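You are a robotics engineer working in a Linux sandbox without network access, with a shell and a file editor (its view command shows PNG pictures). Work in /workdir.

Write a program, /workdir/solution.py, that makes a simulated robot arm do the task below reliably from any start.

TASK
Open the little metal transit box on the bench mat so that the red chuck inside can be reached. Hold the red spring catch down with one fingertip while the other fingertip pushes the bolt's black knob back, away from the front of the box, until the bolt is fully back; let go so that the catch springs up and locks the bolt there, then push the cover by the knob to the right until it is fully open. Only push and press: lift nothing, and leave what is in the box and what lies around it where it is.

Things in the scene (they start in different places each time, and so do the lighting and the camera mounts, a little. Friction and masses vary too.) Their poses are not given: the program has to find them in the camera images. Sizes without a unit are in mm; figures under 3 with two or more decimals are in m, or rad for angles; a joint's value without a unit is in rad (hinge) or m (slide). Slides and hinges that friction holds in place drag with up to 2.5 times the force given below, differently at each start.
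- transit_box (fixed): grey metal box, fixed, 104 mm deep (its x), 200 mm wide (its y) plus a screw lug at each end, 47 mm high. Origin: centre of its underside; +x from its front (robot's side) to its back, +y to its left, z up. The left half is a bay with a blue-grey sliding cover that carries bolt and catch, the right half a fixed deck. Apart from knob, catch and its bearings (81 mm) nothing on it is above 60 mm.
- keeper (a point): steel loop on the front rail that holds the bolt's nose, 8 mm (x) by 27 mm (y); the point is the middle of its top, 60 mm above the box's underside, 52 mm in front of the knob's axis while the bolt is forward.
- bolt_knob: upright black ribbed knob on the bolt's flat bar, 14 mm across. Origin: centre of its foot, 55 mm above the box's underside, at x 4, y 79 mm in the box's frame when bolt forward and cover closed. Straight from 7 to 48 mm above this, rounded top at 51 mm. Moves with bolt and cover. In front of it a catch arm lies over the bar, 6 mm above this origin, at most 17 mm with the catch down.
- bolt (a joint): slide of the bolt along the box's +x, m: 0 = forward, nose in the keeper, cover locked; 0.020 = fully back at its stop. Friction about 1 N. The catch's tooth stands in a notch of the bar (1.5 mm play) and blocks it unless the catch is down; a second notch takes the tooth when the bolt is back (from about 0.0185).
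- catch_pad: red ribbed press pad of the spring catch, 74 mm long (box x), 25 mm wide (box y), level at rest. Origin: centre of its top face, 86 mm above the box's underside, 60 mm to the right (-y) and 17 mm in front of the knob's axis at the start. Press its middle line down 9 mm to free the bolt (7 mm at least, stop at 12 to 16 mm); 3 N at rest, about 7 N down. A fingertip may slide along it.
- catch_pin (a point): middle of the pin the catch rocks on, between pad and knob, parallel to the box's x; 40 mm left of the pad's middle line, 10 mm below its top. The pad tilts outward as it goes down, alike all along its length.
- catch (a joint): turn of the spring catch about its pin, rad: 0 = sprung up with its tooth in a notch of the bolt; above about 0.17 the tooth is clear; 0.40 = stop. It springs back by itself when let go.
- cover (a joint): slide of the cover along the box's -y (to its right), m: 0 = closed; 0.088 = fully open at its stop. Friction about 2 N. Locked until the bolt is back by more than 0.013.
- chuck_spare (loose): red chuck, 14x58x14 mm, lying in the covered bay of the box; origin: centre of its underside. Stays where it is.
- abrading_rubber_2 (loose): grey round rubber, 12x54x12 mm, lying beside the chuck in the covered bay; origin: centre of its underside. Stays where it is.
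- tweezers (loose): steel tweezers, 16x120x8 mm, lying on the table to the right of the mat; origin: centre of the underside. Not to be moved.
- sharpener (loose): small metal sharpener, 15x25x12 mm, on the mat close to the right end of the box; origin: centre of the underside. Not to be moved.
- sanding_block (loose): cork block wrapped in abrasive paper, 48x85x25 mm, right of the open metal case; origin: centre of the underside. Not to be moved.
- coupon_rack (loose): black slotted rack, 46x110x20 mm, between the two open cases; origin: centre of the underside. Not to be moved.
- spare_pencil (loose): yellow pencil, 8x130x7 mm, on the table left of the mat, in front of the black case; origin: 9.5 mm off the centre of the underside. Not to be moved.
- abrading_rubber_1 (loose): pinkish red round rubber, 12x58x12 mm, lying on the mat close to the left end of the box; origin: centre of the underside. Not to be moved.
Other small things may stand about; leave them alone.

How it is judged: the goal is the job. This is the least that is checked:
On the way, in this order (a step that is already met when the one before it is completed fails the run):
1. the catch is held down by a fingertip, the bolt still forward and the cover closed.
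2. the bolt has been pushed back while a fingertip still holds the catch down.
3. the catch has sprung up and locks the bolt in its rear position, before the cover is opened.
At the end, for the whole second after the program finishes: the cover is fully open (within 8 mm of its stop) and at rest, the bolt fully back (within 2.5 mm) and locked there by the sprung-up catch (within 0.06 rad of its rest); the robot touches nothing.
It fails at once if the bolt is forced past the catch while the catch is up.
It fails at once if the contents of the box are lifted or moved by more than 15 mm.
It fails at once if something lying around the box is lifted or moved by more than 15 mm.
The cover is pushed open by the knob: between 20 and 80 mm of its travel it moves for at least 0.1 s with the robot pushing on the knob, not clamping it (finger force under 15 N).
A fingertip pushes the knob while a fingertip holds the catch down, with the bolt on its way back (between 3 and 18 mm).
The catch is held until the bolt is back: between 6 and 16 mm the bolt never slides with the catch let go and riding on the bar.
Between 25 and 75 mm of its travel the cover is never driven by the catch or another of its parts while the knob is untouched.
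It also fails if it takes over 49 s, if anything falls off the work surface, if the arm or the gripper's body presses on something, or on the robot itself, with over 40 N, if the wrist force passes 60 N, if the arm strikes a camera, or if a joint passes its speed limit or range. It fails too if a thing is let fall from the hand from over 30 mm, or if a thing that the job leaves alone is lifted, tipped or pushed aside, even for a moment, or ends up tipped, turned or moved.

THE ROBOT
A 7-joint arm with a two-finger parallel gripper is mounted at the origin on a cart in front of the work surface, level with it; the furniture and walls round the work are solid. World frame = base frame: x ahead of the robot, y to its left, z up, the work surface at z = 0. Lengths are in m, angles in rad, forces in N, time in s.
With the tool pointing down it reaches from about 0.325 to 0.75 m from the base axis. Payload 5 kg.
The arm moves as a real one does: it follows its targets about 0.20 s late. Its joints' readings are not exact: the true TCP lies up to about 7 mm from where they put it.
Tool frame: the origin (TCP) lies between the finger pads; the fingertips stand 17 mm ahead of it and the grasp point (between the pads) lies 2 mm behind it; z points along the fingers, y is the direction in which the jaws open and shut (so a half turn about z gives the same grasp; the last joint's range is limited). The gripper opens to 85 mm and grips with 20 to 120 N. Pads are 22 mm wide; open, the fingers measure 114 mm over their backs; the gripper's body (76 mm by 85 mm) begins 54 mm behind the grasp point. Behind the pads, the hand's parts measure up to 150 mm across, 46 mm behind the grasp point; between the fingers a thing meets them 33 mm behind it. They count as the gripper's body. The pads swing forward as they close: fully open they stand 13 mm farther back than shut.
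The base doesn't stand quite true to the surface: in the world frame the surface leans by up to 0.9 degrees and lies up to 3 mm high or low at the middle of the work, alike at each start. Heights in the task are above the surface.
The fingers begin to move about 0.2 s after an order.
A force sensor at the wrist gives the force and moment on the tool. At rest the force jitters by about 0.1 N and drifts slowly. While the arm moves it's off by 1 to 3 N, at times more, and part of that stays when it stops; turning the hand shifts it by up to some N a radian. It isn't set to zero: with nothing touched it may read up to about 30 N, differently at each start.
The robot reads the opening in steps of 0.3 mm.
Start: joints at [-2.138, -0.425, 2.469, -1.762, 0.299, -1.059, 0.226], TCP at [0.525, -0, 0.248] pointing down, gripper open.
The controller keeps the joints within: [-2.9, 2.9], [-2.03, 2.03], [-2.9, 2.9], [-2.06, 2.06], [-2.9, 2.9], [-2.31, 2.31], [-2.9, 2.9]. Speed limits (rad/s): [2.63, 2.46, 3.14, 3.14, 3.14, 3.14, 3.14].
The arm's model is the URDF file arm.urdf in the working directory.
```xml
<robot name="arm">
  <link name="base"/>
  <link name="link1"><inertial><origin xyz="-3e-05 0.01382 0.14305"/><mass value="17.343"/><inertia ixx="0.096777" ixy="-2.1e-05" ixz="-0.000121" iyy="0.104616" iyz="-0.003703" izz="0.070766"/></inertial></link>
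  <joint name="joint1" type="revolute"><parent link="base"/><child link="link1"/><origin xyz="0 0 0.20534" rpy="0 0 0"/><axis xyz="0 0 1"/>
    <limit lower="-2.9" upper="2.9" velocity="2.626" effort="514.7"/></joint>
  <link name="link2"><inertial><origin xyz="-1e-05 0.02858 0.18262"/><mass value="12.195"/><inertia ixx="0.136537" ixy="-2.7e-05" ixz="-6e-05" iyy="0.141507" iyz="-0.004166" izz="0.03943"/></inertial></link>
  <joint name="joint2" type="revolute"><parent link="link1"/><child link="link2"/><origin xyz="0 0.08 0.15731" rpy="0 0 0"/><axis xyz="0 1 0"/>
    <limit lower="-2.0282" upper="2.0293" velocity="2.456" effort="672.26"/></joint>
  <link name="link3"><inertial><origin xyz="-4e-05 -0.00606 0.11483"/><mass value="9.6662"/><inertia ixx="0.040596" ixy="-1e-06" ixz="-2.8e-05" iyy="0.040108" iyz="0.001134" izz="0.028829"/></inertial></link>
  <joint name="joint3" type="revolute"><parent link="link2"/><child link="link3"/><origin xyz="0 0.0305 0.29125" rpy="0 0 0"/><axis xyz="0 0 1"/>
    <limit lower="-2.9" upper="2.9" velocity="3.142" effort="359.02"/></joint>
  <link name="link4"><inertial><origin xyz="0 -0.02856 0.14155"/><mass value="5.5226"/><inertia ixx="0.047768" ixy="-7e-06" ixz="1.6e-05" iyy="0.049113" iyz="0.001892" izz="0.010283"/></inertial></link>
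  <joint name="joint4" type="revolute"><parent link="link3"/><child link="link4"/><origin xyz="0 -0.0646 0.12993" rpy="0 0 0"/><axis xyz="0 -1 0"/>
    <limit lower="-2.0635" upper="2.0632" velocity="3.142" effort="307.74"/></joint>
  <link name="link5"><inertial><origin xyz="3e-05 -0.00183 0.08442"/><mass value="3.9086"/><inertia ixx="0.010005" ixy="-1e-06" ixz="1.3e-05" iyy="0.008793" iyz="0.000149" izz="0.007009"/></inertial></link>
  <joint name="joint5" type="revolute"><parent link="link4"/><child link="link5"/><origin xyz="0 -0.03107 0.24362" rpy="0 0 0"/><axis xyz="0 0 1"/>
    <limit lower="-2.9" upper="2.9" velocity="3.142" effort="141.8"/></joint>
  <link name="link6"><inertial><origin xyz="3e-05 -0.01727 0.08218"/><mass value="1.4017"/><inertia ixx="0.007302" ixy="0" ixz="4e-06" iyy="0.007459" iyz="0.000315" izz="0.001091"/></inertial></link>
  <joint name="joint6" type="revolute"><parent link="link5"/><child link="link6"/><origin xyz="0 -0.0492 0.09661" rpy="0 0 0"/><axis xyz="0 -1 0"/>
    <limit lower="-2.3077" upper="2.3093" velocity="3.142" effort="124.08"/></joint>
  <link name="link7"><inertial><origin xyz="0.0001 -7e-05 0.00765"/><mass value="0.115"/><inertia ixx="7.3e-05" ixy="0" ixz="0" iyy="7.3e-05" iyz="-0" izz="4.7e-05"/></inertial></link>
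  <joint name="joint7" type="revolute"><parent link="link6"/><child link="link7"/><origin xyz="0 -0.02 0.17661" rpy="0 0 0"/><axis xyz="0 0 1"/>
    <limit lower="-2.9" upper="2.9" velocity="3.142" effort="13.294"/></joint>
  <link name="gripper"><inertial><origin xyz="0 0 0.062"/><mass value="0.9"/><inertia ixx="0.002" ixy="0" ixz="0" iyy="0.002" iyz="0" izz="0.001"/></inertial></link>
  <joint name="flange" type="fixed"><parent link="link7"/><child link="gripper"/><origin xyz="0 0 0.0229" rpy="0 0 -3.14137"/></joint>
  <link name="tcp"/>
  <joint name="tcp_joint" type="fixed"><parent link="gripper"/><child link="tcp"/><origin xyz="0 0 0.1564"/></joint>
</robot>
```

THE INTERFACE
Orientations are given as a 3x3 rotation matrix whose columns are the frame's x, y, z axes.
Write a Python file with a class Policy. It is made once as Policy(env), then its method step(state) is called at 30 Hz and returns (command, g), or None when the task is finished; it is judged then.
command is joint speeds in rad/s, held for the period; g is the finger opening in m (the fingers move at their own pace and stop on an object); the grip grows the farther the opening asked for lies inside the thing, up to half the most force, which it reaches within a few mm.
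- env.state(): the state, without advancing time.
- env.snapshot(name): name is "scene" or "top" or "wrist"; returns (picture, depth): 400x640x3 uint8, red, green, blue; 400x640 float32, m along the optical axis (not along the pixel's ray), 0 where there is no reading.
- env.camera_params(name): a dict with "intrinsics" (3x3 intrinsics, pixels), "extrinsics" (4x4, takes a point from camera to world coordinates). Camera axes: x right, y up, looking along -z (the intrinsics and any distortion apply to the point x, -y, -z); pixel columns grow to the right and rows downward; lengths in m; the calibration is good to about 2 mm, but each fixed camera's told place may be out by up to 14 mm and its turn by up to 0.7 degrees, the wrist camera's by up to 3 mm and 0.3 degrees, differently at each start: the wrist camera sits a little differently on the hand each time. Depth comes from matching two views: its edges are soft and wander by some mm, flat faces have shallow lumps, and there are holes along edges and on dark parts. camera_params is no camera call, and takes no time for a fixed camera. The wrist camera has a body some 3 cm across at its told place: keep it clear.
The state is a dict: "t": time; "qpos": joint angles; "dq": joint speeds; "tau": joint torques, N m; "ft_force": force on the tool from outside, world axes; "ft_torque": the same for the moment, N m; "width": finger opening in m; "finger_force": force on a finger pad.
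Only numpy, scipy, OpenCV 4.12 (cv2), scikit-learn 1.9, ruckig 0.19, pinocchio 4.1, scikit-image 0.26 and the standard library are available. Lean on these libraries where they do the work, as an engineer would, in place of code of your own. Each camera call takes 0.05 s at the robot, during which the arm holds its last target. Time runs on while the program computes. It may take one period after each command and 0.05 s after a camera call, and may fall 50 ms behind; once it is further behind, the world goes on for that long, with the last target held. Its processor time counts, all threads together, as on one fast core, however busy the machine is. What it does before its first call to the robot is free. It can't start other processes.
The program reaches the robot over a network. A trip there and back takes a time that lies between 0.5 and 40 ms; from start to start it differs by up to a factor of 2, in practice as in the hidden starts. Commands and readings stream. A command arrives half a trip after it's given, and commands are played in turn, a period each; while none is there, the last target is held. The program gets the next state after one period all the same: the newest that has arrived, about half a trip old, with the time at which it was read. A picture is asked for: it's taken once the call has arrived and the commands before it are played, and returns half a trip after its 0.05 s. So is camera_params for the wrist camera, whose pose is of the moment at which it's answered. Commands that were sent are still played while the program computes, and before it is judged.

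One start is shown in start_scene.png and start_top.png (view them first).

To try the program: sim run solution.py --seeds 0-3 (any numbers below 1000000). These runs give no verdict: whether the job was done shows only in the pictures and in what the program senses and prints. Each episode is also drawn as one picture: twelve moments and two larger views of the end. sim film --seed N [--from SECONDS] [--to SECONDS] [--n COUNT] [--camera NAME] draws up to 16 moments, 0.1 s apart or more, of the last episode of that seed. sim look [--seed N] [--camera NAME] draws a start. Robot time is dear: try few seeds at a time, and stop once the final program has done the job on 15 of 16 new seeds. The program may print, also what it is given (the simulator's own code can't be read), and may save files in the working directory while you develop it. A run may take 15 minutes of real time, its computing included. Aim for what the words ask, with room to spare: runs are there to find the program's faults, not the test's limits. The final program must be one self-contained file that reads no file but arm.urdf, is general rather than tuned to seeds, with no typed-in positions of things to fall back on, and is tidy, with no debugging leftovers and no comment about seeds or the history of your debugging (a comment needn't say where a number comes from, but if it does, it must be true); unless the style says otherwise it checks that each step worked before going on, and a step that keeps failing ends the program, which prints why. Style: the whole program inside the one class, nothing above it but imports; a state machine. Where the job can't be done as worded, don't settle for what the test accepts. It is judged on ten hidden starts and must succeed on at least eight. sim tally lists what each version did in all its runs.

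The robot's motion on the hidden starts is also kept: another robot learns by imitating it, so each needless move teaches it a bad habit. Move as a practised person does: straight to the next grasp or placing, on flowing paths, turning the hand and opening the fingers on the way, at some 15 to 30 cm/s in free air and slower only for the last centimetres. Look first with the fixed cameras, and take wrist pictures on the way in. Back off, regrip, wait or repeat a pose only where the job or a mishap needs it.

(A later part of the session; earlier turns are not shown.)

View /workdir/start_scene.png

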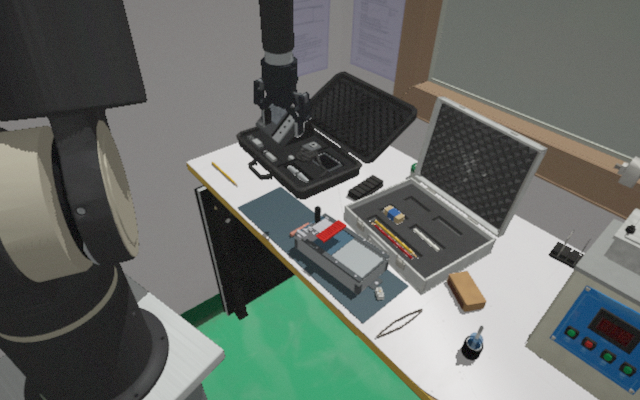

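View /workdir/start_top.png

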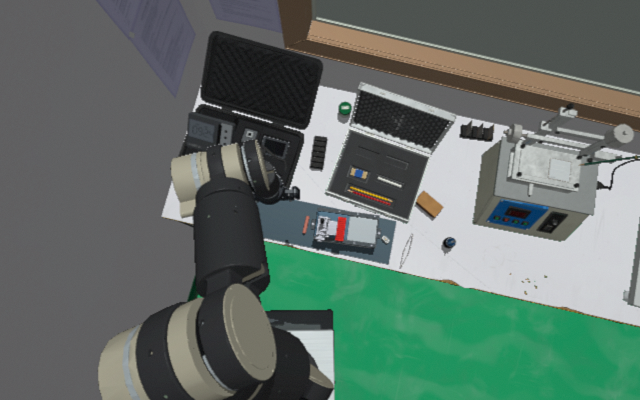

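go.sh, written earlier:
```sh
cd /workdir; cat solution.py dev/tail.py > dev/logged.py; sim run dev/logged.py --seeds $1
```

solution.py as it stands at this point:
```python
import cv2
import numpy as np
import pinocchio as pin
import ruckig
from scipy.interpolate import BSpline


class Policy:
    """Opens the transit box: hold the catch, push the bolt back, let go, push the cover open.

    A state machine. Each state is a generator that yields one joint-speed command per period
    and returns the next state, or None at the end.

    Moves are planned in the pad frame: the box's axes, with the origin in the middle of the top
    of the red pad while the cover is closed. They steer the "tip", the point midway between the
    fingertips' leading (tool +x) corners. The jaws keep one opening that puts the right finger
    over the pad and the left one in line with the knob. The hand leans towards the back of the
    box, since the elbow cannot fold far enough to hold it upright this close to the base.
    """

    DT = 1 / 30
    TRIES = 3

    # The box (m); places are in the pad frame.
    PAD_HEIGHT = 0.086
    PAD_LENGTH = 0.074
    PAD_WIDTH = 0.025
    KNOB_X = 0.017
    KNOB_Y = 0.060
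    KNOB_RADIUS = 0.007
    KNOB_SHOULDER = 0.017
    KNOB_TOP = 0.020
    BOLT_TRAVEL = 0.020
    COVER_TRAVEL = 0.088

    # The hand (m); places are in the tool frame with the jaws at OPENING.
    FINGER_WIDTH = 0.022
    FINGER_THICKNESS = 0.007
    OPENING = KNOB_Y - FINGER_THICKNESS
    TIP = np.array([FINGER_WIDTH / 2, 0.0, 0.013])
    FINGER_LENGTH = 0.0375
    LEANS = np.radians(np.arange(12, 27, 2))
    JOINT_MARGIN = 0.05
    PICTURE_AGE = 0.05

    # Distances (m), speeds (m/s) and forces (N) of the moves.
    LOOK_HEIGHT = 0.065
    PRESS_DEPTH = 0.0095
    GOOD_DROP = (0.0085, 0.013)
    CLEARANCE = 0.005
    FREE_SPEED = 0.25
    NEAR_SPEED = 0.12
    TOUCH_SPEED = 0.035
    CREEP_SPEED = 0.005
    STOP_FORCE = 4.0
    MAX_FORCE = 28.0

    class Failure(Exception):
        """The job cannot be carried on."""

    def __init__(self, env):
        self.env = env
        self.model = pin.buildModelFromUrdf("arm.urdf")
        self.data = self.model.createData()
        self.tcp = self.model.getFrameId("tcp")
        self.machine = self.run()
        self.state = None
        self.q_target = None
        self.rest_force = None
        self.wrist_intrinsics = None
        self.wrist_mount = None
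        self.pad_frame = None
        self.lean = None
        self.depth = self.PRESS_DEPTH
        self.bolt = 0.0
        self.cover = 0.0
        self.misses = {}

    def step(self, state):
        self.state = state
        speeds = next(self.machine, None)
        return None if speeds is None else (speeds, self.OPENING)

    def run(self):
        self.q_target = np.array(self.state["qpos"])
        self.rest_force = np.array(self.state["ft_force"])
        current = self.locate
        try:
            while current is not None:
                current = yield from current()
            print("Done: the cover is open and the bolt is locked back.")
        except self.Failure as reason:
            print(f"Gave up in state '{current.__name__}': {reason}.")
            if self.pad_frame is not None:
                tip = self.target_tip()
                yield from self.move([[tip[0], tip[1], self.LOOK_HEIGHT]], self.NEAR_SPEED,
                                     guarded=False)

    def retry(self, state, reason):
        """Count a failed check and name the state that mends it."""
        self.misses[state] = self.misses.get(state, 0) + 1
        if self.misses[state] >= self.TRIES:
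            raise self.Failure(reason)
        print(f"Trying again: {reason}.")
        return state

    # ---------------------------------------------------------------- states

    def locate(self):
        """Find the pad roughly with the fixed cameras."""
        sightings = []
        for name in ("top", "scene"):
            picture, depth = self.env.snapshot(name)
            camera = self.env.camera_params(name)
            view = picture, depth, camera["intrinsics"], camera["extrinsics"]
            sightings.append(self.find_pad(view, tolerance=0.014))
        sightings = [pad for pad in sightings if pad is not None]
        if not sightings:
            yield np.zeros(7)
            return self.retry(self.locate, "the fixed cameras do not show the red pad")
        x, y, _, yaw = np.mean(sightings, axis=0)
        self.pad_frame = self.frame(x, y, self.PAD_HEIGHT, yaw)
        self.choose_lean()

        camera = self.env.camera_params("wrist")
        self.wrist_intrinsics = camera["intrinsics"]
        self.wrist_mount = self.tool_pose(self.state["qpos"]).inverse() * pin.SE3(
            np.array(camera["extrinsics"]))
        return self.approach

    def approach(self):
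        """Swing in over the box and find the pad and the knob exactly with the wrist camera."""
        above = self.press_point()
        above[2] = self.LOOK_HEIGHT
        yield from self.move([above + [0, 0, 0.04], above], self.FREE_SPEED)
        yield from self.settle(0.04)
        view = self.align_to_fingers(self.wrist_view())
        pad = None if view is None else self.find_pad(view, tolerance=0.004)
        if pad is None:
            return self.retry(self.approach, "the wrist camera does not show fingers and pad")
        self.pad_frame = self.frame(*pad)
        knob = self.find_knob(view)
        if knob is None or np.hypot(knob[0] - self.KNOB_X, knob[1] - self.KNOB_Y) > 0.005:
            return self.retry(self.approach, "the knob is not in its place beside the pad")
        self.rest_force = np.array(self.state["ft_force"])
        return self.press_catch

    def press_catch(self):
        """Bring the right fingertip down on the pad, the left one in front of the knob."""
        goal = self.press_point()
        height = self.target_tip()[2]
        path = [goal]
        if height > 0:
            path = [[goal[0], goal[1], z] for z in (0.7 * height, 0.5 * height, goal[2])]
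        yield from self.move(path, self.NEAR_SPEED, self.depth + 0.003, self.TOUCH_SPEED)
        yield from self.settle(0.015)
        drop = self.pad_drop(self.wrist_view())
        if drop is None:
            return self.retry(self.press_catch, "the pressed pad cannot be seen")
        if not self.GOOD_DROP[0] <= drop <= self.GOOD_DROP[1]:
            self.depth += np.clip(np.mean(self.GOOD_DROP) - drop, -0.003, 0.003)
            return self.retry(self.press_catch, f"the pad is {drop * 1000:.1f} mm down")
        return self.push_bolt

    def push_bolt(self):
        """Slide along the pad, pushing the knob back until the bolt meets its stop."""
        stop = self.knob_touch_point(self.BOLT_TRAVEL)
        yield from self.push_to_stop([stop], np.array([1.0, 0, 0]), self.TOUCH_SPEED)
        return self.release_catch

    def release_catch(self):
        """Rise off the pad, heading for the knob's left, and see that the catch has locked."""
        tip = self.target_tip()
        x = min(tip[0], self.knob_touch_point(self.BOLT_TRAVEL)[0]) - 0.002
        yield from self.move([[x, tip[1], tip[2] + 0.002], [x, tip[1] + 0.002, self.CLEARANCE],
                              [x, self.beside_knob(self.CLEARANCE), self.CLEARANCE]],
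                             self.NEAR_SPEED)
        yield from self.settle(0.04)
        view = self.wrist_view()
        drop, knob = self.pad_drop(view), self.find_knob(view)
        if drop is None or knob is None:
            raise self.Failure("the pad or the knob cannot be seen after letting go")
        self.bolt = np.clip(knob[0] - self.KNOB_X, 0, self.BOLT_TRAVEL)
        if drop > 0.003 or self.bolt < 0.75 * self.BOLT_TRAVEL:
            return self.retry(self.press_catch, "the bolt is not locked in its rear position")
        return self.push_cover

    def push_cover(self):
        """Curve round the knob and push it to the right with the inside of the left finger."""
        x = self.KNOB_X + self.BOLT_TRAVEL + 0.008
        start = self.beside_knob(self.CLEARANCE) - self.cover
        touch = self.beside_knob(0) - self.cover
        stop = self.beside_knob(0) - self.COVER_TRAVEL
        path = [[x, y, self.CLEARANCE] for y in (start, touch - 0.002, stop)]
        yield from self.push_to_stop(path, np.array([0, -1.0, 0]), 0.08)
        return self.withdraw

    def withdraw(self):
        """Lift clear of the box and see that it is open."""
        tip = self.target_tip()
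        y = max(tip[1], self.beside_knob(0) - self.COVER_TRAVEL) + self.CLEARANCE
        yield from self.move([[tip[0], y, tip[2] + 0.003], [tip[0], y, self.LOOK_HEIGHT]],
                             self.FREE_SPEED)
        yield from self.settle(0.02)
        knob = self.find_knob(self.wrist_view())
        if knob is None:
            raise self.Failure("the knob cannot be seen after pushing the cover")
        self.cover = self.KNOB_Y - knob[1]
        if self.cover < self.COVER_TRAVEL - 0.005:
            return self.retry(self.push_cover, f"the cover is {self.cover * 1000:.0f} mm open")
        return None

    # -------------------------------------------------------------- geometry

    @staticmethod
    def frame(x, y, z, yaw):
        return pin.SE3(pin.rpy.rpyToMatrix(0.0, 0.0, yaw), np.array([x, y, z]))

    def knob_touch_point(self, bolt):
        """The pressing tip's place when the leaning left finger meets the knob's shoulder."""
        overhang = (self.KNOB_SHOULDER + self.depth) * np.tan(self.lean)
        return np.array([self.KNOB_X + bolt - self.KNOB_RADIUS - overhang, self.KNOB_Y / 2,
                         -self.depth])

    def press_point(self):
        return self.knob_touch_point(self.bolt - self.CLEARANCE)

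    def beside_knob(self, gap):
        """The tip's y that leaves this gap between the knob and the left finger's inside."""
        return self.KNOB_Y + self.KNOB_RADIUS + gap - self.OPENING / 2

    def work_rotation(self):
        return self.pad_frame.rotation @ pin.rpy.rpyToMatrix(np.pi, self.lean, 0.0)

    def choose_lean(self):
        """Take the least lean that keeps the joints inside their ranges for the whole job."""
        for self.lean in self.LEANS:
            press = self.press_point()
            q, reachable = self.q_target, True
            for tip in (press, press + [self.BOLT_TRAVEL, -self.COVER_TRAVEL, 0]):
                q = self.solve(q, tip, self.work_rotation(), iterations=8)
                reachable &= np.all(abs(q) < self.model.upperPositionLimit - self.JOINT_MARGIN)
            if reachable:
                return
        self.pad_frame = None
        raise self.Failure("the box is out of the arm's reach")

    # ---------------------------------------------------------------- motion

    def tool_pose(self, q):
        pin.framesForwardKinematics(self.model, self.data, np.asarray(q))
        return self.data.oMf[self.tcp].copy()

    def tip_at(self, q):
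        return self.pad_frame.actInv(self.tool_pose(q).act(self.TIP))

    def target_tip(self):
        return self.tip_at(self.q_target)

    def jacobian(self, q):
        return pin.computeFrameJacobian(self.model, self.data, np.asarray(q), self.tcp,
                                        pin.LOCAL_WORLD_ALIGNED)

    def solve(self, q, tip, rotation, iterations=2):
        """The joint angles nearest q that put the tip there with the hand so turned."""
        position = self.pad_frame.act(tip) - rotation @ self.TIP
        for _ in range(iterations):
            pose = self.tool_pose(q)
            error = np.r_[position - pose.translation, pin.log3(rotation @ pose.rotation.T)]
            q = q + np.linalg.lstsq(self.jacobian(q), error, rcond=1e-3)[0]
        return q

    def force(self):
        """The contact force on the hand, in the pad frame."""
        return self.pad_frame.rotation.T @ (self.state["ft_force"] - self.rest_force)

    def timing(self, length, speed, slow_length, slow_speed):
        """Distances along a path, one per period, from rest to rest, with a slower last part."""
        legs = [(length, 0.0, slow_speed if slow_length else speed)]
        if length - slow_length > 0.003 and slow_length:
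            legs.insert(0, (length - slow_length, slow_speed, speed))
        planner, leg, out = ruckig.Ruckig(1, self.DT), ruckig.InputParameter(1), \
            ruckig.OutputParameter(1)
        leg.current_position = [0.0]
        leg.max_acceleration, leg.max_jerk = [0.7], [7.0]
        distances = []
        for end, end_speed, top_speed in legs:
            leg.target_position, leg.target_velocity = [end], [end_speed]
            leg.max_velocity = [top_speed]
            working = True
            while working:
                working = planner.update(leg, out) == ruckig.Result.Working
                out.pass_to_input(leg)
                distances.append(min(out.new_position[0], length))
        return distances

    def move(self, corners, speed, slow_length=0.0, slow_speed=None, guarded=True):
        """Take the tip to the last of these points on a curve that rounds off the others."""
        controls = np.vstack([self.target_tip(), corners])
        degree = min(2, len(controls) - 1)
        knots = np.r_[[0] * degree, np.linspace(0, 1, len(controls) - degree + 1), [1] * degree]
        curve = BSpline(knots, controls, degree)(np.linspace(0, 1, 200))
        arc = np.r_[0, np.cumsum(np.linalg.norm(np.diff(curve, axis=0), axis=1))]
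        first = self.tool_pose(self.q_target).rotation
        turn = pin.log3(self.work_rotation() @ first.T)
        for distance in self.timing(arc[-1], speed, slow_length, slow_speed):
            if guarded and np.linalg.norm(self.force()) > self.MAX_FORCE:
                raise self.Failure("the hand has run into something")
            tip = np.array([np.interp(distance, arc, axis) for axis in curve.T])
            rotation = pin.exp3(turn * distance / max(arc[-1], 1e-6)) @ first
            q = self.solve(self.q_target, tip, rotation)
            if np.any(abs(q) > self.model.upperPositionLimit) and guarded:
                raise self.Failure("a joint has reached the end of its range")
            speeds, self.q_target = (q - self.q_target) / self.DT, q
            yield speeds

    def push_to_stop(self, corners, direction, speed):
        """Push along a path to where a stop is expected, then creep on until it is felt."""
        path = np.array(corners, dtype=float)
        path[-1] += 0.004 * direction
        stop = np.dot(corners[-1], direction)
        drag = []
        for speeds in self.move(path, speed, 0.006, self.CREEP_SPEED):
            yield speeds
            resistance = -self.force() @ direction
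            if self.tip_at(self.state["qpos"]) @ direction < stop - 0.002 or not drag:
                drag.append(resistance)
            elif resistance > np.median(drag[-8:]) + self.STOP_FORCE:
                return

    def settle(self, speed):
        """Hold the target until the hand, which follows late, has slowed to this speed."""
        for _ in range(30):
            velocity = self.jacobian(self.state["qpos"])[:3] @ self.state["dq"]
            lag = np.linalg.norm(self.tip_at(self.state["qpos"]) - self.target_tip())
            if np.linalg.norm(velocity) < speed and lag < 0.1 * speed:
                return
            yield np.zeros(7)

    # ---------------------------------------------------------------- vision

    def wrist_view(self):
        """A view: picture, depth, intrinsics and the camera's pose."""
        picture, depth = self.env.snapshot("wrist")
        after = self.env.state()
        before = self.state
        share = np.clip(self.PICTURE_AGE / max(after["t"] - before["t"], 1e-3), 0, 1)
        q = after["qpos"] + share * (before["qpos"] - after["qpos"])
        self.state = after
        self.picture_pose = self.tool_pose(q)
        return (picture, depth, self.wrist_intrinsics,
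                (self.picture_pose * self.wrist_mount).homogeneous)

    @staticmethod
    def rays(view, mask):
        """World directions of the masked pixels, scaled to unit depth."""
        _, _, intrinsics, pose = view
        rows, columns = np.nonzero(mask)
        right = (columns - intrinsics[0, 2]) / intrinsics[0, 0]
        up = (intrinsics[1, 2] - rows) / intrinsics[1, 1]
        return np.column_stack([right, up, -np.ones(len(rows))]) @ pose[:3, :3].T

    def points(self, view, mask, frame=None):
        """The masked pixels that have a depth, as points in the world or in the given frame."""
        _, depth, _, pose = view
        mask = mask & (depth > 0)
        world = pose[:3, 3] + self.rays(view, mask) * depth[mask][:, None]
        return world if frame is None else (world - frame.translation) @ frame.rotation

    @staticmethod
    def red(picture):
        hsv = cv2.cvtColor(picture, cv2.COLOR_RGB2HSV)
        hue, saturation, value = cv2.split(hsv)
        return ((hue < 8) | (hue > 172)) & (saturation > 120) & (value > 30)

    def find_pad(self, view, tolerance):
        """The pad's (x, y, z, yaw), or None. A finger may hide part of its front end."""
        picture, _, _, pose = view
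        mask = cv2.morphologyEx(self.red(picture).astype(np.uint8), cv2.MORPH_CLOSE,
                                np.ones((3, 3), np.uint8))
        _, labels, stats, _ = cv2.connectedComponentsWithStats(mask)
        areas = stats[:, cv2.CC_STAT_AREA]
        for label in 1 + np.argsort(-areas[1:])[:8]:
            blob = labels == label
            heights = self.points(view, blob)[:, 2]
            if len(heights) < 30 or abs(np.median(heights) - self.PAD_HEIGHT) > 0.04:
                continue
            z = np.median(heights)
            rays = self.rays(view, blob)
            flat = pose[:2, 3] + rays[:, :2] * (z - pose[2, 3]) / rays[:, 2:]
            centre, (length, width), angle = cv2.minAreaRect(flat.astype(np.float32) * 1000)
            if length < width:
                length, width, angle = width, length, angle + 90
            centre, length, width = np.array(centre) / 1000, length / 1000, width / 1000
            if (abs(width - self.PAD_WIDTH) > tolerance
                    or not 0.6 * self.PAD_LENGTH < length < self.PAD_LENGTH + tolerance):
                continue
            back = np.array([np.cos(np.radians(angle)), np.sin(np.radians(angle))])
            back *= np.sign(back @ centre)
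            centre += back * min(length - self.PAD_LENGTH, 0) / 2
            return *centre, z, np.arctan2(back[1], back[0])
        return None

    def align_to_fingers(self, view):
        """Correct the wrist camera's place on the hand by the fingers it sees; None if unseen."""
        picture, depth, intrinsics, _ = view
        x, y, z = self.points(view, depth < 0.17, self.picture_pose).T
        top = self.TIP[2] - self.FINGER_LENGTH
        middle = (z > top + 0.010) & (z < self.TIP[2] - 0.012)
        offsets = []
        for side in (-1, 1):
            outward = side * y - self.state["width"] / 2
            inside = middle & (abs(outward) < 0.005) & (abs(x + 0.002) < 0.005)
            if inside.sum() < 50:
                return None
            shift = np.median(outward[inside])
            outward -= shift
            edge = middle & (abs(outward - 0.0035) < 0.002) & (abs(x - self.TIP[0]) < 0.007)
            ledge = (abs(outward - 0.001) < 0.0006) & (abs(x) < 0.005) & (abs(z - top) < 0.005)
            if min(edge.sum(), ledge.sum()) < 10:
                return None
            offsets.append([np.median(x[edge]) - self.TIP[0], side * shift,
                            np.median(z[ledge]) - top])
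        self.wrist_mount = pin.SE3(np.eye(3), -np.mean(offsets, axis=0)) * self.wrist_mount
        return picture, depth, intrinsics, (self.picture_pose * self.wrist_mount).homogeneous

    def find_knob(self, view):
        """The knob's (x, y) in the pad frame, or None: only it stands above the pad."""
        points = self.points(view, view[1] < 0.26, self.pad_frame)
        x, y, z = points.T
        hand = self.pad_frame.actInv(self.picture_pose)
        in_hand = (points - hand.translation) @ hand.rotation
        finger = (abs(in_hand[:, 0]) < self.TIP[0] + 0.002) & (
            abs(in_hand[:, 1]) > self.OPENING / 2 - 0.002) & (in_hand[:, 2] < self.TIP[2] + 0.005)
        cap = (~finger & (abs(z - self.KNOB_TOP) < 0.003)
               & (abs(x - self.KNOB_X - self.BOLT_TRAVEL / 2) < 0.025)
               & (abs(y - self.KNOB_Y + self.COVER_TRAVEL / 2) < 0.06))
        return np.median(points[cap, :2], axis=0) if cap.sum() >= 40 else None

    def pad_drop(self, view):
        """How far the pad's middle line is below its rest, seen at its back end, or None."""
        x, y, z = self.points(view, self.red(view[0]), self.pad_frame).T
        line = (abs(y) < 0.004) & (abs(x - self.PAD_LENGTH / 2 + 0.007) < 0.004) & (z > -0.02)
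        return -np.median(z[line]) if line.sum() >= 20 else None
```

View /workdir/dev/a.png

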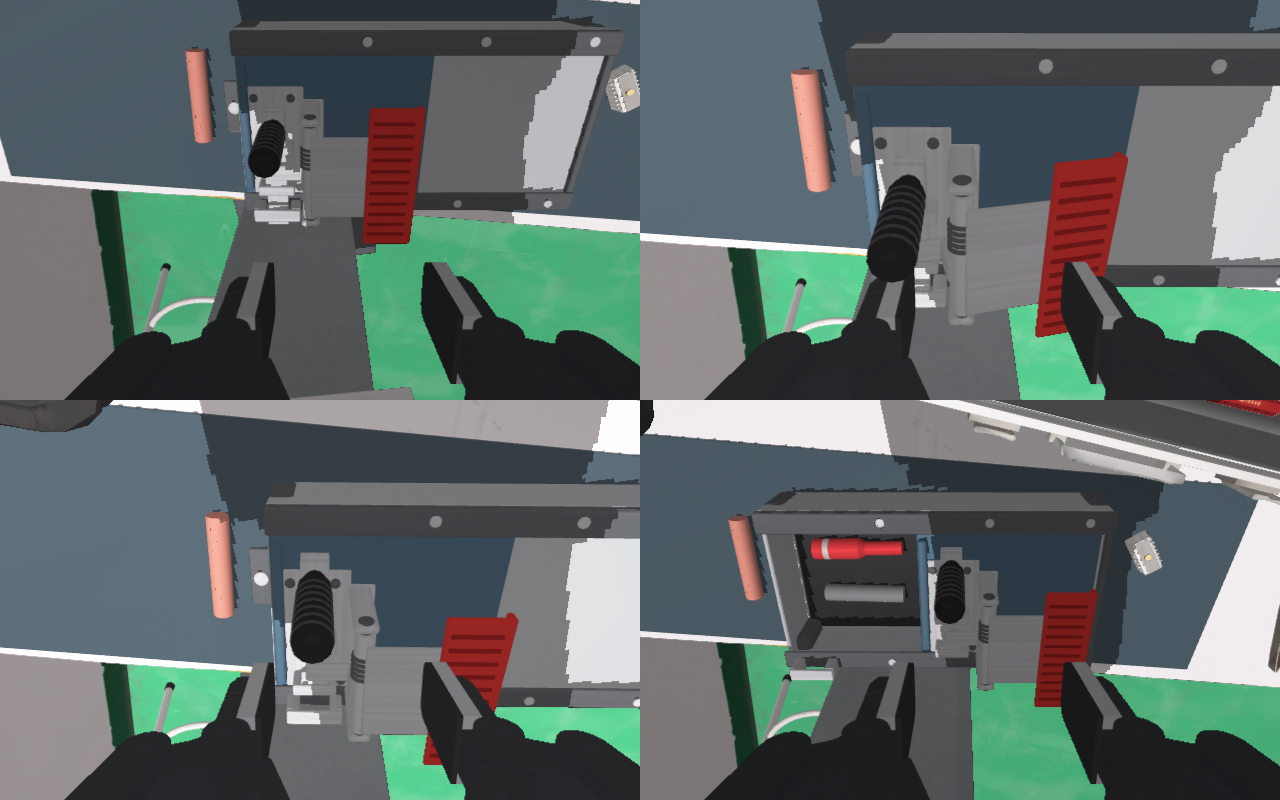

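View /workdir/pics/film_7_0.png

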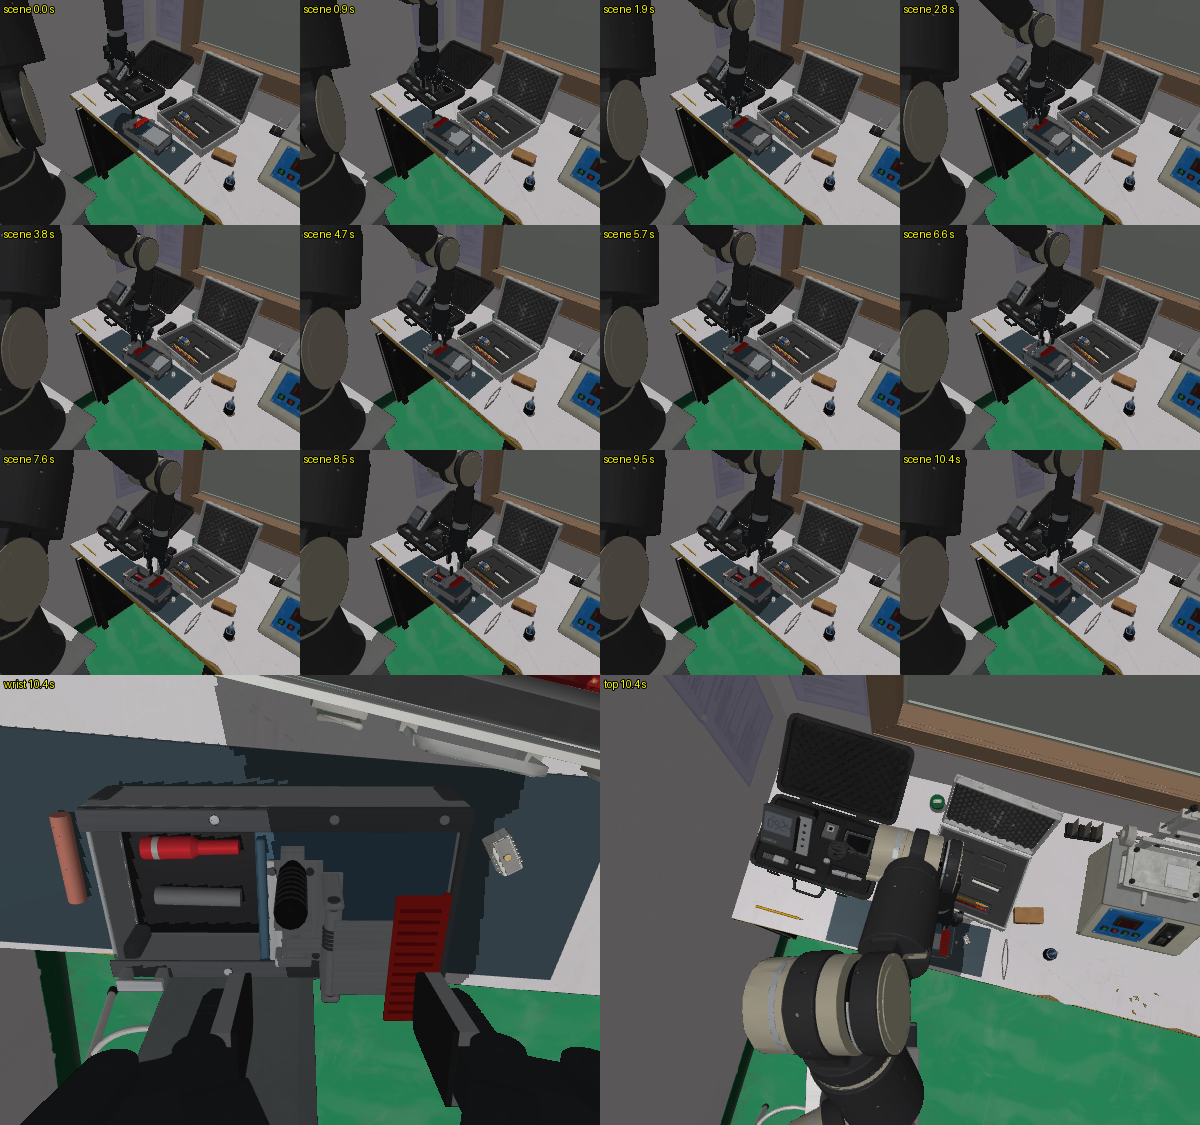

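```bash
cd /workdir; python - <<'E'
s=open('solution.py').read()
def R(a,b):
    global s
    assert s.count(a)==1,a
    s=s.replace(a,b)
R('''    FINGER_LENGTH = 0.0375
    LEANS = np.radians(np.arange(12, 27, 2))
    JOINT_MARGIN = 0.05
    PICTURE_AGE = 0.05
''','''    FINGER_LENGTH = 0.0375

    # The arm. Joint 3 is held still, so that each pose of the hand has one posture.
    MOVING_JOINTS = [0, 1, 3, 4, 5, 6]
    JOINT_MARGIN = 0.08
    LEANS = np.radians(np.arange(12, 27, 2))
    CAMERA_CALL = 0.05
''')
R("PRESS_DEPTH = 0.0095","PRESS_DEPTH = 0.011")
R("GOOD_DROP = (0.0085, 0.013)","GOOD_DROP = (0.008, 0.013)")
R("    CLEARANCE = 0.005\n","    CLEARANCE = 0.005\n    GLIDE_HEIGHT = 0.006\n")
R("NEAR_SPEED = 0.12","NEAR_SPEED = 0.15\n    COVER_SPEED = 0.09")
R("TOUCH_SPEED = 0.035","TOUCH_SPEED = 0.04")
R("CREEP_SPEED = 0.005","CREEP_SPEED = 0.009")
R("MAX_FORCE = 28.0","MAX_FORCE = 32.0")
R("        self.env = env\n","        cv2.setNumThreads(1)\n        self.env = env\n")
R("        self.pad_frame = None\n        self.lean","        self.picture_pose = None\n        self.pad_frame = None\n        self.lean")
R('''        x, y, _, yaw = np.mean(sightings, axis=0)
''','''        if np.linalg.norm(sightings[0][:2] - sightings[-1][:2]) > 0.06:
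            del sightings[0]  # the arm may hide the box from the top camera
        x, y, _, yaw = np.mean(sightings, axis=0)
''')
R("return *centre, z, np.arctan2(back[1], back[0])","return np.r_[centre, z, np.arctan2(back[1], back[0])]")
R("self.PAD_HEIGHT) > 0.04","self.PAD_HEIGHT) > 0.03")
R('''        above[2] = self.LOOK_HEIGHT
        yield from self.move([above + [0, 0, 0.04], above], self.FREE_SPEED)
''','''        above[2] = self.LOOK_HEIGHT + 0.015 * self.misses.get(self.approach, 0)
        corner = [above[0], above[1], (above[2] + self.target_tip()[2]) / 2]
        yield from self.move([corner, above], self.FREE_SPEED)
''')
R("(0.7 * height, 0.5 * height, goal[2])","(0.65 * height, 0.3 * height, goal[2])")
R("self.depth + 0.003, self.TOUCH_SPEED","self.depth + 0.002, self.TOUCH_SPEED")
R('''        x = min(tip[0], self.knob_touch_point(self.BOLT_TRAVEL)[0]) - 0.002
        yield from self.move([[x, tip[1], tip[2] + 0.002], [x, tip[1] + 0.002, self.CLEARANCE],
                              [x, self.beside_knob(self.CLEARANCE), self.CLEARANCE]],
                             self.NEAR_SPEED)
''','''        x = self.tip_at(self.state["qpos"])[0] - 0.002
        path = [[x, tip[1], tip[2]], [x, tip[1] + 0.002, self.GLIDE_HEIGHT],
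                [x, self.beside_knob(self.CLEARANCE), self.GLIDE_HEIGHT]]
        yield from self.move(path, self.NEAR_SPEED)
''')
R('''        x = self.KNOB_X + self.BOLT_TRAVEL + 0.008
''','''        x = self.KNOB_X + self.BOLT_TRAVEL + self.FINGER_WIDTH / 3
''')
R('''        path = [[x, y, self.CLEARANCE] for y in (start, touch - 0.002, stop)]
        yield from self.push_to_stop(path, np.array([0, -1.0, 0]), 0.08)
''','''        path = [[x, y, self.GLIDE_HEIGHT] for y in (start, touch - 0.002, stop - 0.001)]
        if self.target_tip()[2] > self.KNOB_TOP:
            path.insert(0, [x, start, self.target_tip()[2]])
        yield from self.push_to_stop(path, np.array([0, -1.0, 0]), self.COVER_SPEED)
'''.replace("stop - 0.001","stop"))
R('''        y = max(tip[1], self.beside_knob(0) - self.COVER_TRAVEL) + self.CLEARANCE
        yield from self.move([[tip[0], y, tip[2] + 0.003], [tip[0], y, self.LOOK_HEIGHT]],
                             self.FREE_SPEED)
        yield from self.settle(0.02)
''','''        y = self.tip_at(self.state["qpos"])[1] + self.CLEARANCE
        path = [[tip[0], y, z] for z in (tip[2], self.KNOB_TOP, self.LOOK_HEIGHT)]
        yield from self.move(path, self.FREE_SPEED)
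        yield from self.settle(0.04)
''')
R('''        for _ in range(iterations):
''','''        q = q.copy()
        for _ in range(iterations):
''')
R('''            q = q + np.linalg.lstsq(self.jacobian(q), error, rcond=1e-3)[0]
''','''            jacobian = self.jacobian(q)[:, self.MOVING_JOINTS]
            q[self.MOVING_JOINTS] += np.linalg.lstsq(jacobian, error, rcond=1e-3)[0]
''')
R('''        planner, leg, out = ruckig.Ruckig(1, self.DT), ruckig.InputParameter(1), \\
            ruckig.OutputParameter(1)
''','''        planner = ruckig.Ruckig(1, self.DT)
        leg, out = ruckig.InputParameter(1), ruckig.OutputParameter(1)
''')
R("path[-1] += 0.004 * direction","path[-1] += 0.005 * direction")
R("self.move(path, speed, 0.006, self.CREEP_SPEED)","self.move(path, speed, 0.0055, self.CREEP_SPEED)")
R("self.PICTURE_AGE","self.CAMERA_CALL")
R('''        """A view: picture, depth, intrinsics and the camera's pose."""''','''        """Picture, depth, intrinsics and the camera's pose at the start of the camera call."""''')
R('''        points = self.points(view, view[1] < 0.26, self.pad_frame)
''','''        sample = np.zeros(view[1].shape, bool)
        sample[::2, ::2] = True
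        points = self.points(view, sample & (view[1] < 0.26), self.pad_frame)
''')
R("cap.sum() >= 40","cap.sum() >= 12")
R('''        return np.column_stack([right, up, -np.ones(len(rows))]) @ pose[:3, :3].T''','''        return np.outer(right, pose[:3, 0]) + np.outer(up, pose[:3, 1]) - pose[:3, 2]''')
open('solution.py','w').write(s)
E
cat > dev/reach.py <<'E'
import sys;sys.path.insert(0,'.')
import numpy as np
from solution import Policy
np.set_printoptions(precision=2,suppress=True,linewidth=200)
p=Policy(None)
for x in (.40,.44,.48,.54):
  for y in (0.03,-.08,-.2):
    for yaw in (-.5,0.05):
        p.q_target=np.array([-2.138, -0.425, 2.469, -1.762, 0.299, -1.059, 0.226]);p.pad_frame=p.frame(x,y,.086,yaw)
        try: p.choose_lean()
        except Exception as e: print(x,y,yaw,e);continue
        a=p.press_point();Q=[];V=[]
        for c,sp in (([a+[0,0,.11],a+[0,0,.075]],.25),([a],.15),([a+[.02,0,0]],.04),([a+[.04,-.08,.02]],.09),([a+[.04,-.08,.08]],.25)):
            for v in p.move(c,sp,guarded=False):Q.append(p.q_target);V.append(v)
        print(x,y,yaw,round(np.degrees(p.lean)),abs(np.array(Q)).max(0),abs(np.array(V)).max().round(2))
E
python dev/reach.py
```

```text
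0.4 0.03 -0.5 18 [2.34 0.84 2.47 1.91 0.9  1.12 0.49] 0.67
0.4 0.03 0.05 16 [2.24 0.83 2.47 1.97 0.77 1.14 0.25] 0.48
0.4 -0.08 -0.5 14 [2.54 0.81 2.47 1.96 0.82 1.08 0.37] 0.52
0.4 -0.08 0.05 18 [2.47 0.86 2.47 1.96 0.7  1.19 0.33] 0.51
0.4 -0.2 -0.5 12 [2.8  0.85 2.47 1.89 0.74 1.12 0.24] 0.56
0.4 -0.2 0.05 14 [2.71 0.88 2.47 1.95 0.64 1.15 0.52] 0.61
0.44 0.03 -0.5 12 [2.31 0.84 2.47 1.88 0.84 1.06 0.53] 0.74
0.44 0.03 0.05 12 [2.26 0.84 2.47 1.91 0.74 1.11 0.24] 0.47
0.44 -0.08 -0.5 12 [2.55 0.85 2.47 1.86 0.79 1.1  0.34] 0.57
0.44 -0.08 0.05 12 [2.48 0.85 2.47 1.93 0.7  1.12 0.33] 0.56
0.44 -0.2 -0.5 12 [2.82 0.91 2.47 1.78 0.73 1.19 0.23] 0.61
0.44 -0.2 0.05 12 [2.73 0.92 2.47 1.85 0.64 1.18 0.5 ] 0.64
0.48 0.03 -0.5 12 [2.37 0.9  2.47 1.76 0.82 1.12 0.5 ] 0.77
0.48 0.03 0.05 12 [2.32 0.9  2.47 1.78 0.72 1.19 0.23] 0.55
0.48 -0.08 -0.5 12 [2.59 0.92 2.47 1.76 0.78 1.17 0.32] 0.68
0.48 -0.08 0.05 12 [2.52 0.92 2.47 1.79 0.68 1.2  0.31] 0.7
0.48 -0.2 -0.5 the box is out of the arm's reach
0.48 -0.2 0.05 12 [2.76 0.99 2.47 1.76 0.63 1.26 0.46] 0.67
0.54 0.03 -0.5 12 [2.45 1.   2.47 1.76 0.8  1.24 0.5 ] 0.91
0.54 0.03 0.05 12 [2.41 1.01 2.47 1.76 0.7  1.32 0.23] 0.88
0.54 -0.08 -0.5 12 [2.65 1.02 2.47 1.76 0.77 1.29 0.33] 0.95
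0.54 -0.08 0.05 12 [2.6  1.03 2.47 1.76 0.67 1.33 0.26] 0.9
0.54 -0.2 -0.5 the box is out of the arm's reach
0.54 -0.2 0.05 the box is out of the arm's reach
```

```bash
cd /workdir; python - <<'E'
s=open('solution.py').read()
def R(a,b):
    global s
    assert s.count(a)==1,a
    s=s.replace(a,b)
R('''    # The arm. Joint 3 is held still, so that each pose of the hand has one posture.
    MOVING_JOINTS = [0, 1, 3, 4, 5, 6]
''','''    # The arm (rad). Joint 3 swings the elbow and is chosen once; the others follow the hand.
    SWING_JOINT = 2
    MOVING_JOINTS = [0, 1, 3, 4, 5, 6]
    SWINGS = (0.0, -0.2, -0.4, -0.6)
''')
R("    CAMERA_CALL = 0.05\n","")
R("    DT = 1 / 30\n","    DT = 1 / 30\n    CAMERA_CALL = 0.05\n")
a=s.index("    def choose_lean");b=s.index("    # ---------------------------------------------------------------- motion")
s=s[:a]+'''    def choose_posture(self):
        """Take the least lean and elbow swing that keep the joints in range for the whole job."""
        for self.lean, swing in itertools.product(self.LEANS, self.SWINGS):
            q, reachable = self.q_target.copy(), True
            self.swing = q[self.SWING_JOINT] = q[self.SWING_JOINT] + swing
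            press = self.press_point()
            for tip in (press, press + [self.BOLT_TRAVEL, -self.COVER_TRAVEL, 0]):
                q = self.solve(q, tip, self.work_rotation(), iterations=8)
                reachable &= np.all(abs(q) < self.model.upperPositionLimit - self.JOINT_MARGIN)
            if reachable:
                return
        self.pad_frame = None
        raise self.Failure("the box is out of the arm's reach")

'''+s[b:]
R("import cv2\n","import itertools\n\nimport cv2\n")
R("self.choose_lean()","self.choose_posture()")
R("        self.lean = None\n","        self.lean = None\n        self.swing = None\n")
R('''        turn = pin.log3(self.work_rotation() @ first.T)
''','''        turn = pin.log3(self.work_rotation() @ first.T)
        swings = self.q_target[self.SWING_JOINT], self.swing
''')
R('''            rotation = pin.exp3(turn * distance / max(arc[-1], 1e-6)) @ first
            q = self.solve(self.q_target, tip, rotation)
            if np.any(abs(q) > self.model.upperPositionLimit) and guarded:
''','''            share = distance / max(arc[-1], 1e-6)
            q = self.q_target.copy()
            q[self.SWING_JOINT] = np.interp(share, (0, 1), swings)
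            q = self.solve(q, tip, pin.exp3(turn * share) @ first)
            if guarded and np.any(abs(q) > self.model.upperPositionLimit):
''')
open('solution.py','w').write(s)
E
sed -i 's/choose_lean/choose_posture/' dev/reach.py; python dev/reach.py | grep -e ' -0.2 '; sh dev/go.sh 1-4
```

```text
0.4 -0.2 -0.5 12 [2.8  0.85 2.47 1.89 0.74 1.12 0.24] 0.56
0.4 -0.2 0.05 12 [2.64 0.99 2.47 1.96 0.87 1.15 0.73] 0.9
0.44 -0.2 -0.5 12 [2.82 0.91 2.47 1.78 0.73 1.19 0.23] 0.61
0.44 -0.2 0.05 12 [2.73 0.92 2.47 1.85 0.64 1.18 0.5 ] 0.64
0.48 -0.2 -0.5 12 [2.79 1.09 2.47 1.76 0.92 1.33 0.23] 0.67
0.48 -0.2 0.05 12 [2.76 0.99 2.47 1.76 0.63 1.26 0.46] 0.67
0.54 -0.2 -0.5 12 [2.85 1.18 2.47 1.76 0.91 1.44 0.23] 0.76
0.54 -0.2 0.05 12 [2.79 1.2  2.47 1.76 0.83 1.44 0.53] 0.97
seed 1: ran (8.68 s)
  peaks (forces smoothed over 0.04 s; joint_speed as a share of its limit): {'wrist_N': 24.2, 'joint_speed': 0.2}
  printed:
    pad [448.6  -91.65  80.   -14.93]
    pad [ 464.17 -109.42   80.26  -13.06]
    align [ 2.44  1.98 -0.74] lean 12
    pad [ 454.46 -110.49   86.37  -14.39]
    knob [18.56 59.47]
    drop 10.02
    stop t 4.00 past expected 1.47 [-12.65  -1.99   1.9 ]
    drop -0.05
    knob [38.81 59.77]
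    stop t 6.49 past expected -0.32 [-3.55  9.24  6.41]
    knob [ 37.78 -28.14]
    Done: the cover is open and the bolt is locked back.
    log 454_110 t 7.33 maxq [2.61 0.89 2.47 1.82 0.73 1.16 0.23]
seed 2: ran (8.57 s)
  peaks (forces smoothed over 0.04 s; joint_speed as a share of its limit): {'wrist_N': 22.78, 'joint_speed': 0.26}
  printed:
    pad [491.27 -72.82  87.95 -20.77]
    pad [474.29 -67.3   80.85 -22.49]
    align [ 3.92 -0.46 -2.04] lean 12
    pad [475.44 -78.05  85.5  -21.67]
    knob [18.81 60.07]
    drop 9.8
    stop t 4.03 past expected 1.39 [-11.31  -1.9    2.28]
    drop -0.41
    knob [38.97 60.16]
    stop t 6.37 past expected -0.75 [-3.83 12.95  6.11]
    knob [ 37.96 -27.44]
    Done: the cover is open and the bolt is locked back.
    log 475_78 t 7.2 maxq [2.58 0.92 2.47 1.76 0.76 1.17 0.25]
seed 3: ran (8.47 s)
  peaks (forces smoothed over 0.04 s; joint_speed as a share of its limit): {'wrist_N': 17.87, 'joint_speed': 0.24}
  printed:
    pad [468.71 -63.94  91.53 -14.28]
    pad [471.14 -46.85  77.21 -12.12]
    align [ 1.18 -0.21 -0.17] lean 12
    pad [465.89 -53.74  85.74 -13.55]
    knob [18.6  59.44]
    drop 10.05
    stop t 3.88 past expected 1.32 [-11.66  -2.29   2.33]
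    drop 0.04
    knob [38.89 60.3 ]
    stop t 6.27 past expected -0.58 [1.38 7.91 6.2 ]
    knob [ 38.68 -27.29]
    Done: the cover is open and the bolt is locked back.
    log 466_54 t 7.1 maxq [2.5  0.9  2.47 1.8  0.75 1.16 0.23]
seed 4: ran (8.73 s)
  peaks (forces smoothed over 0.04 s; joint_speed as a share of its limit): {'wrist_N': 22.98, 'joint_speed': 0.27}
  printed:
    pad [483.67 -50.74  74.32 -11.05]
    pad [486.89 -52.13  85.42  -9.1 ]
    align [ 1.05 -0.16 -3.86] lean 12
    pad [489.58 -56.43  85.   -11.04]
    knob [18.37 59.53]
    drop 10.61
    stop t 4.04 past expected 1.95 [-11.63  -2.53   2.57]
    drop -0.33
    knob [39.41 60.15]
    stop t 6.53 past expected -0.28 [-0.78  8.14  5.86]
    knob [ 38.6  -26.89]
    Done: the cover is open and the bolt is locked back.
    log 490_56 t 7.37 maxq [2.53 0.94 2.47 1.77 0.73 1.2  0.23]
seed 1 drawn, picture: /workdir/pics/film_11_1.png
seed 2 drawn, picture: /workdir/pics/film_11_2.png
seed 3 drawn, picture: /workdir/pics/film_11_3.png
seed 4 drawn, picture: /workdir/pics/film_11_4.png
4 run
```

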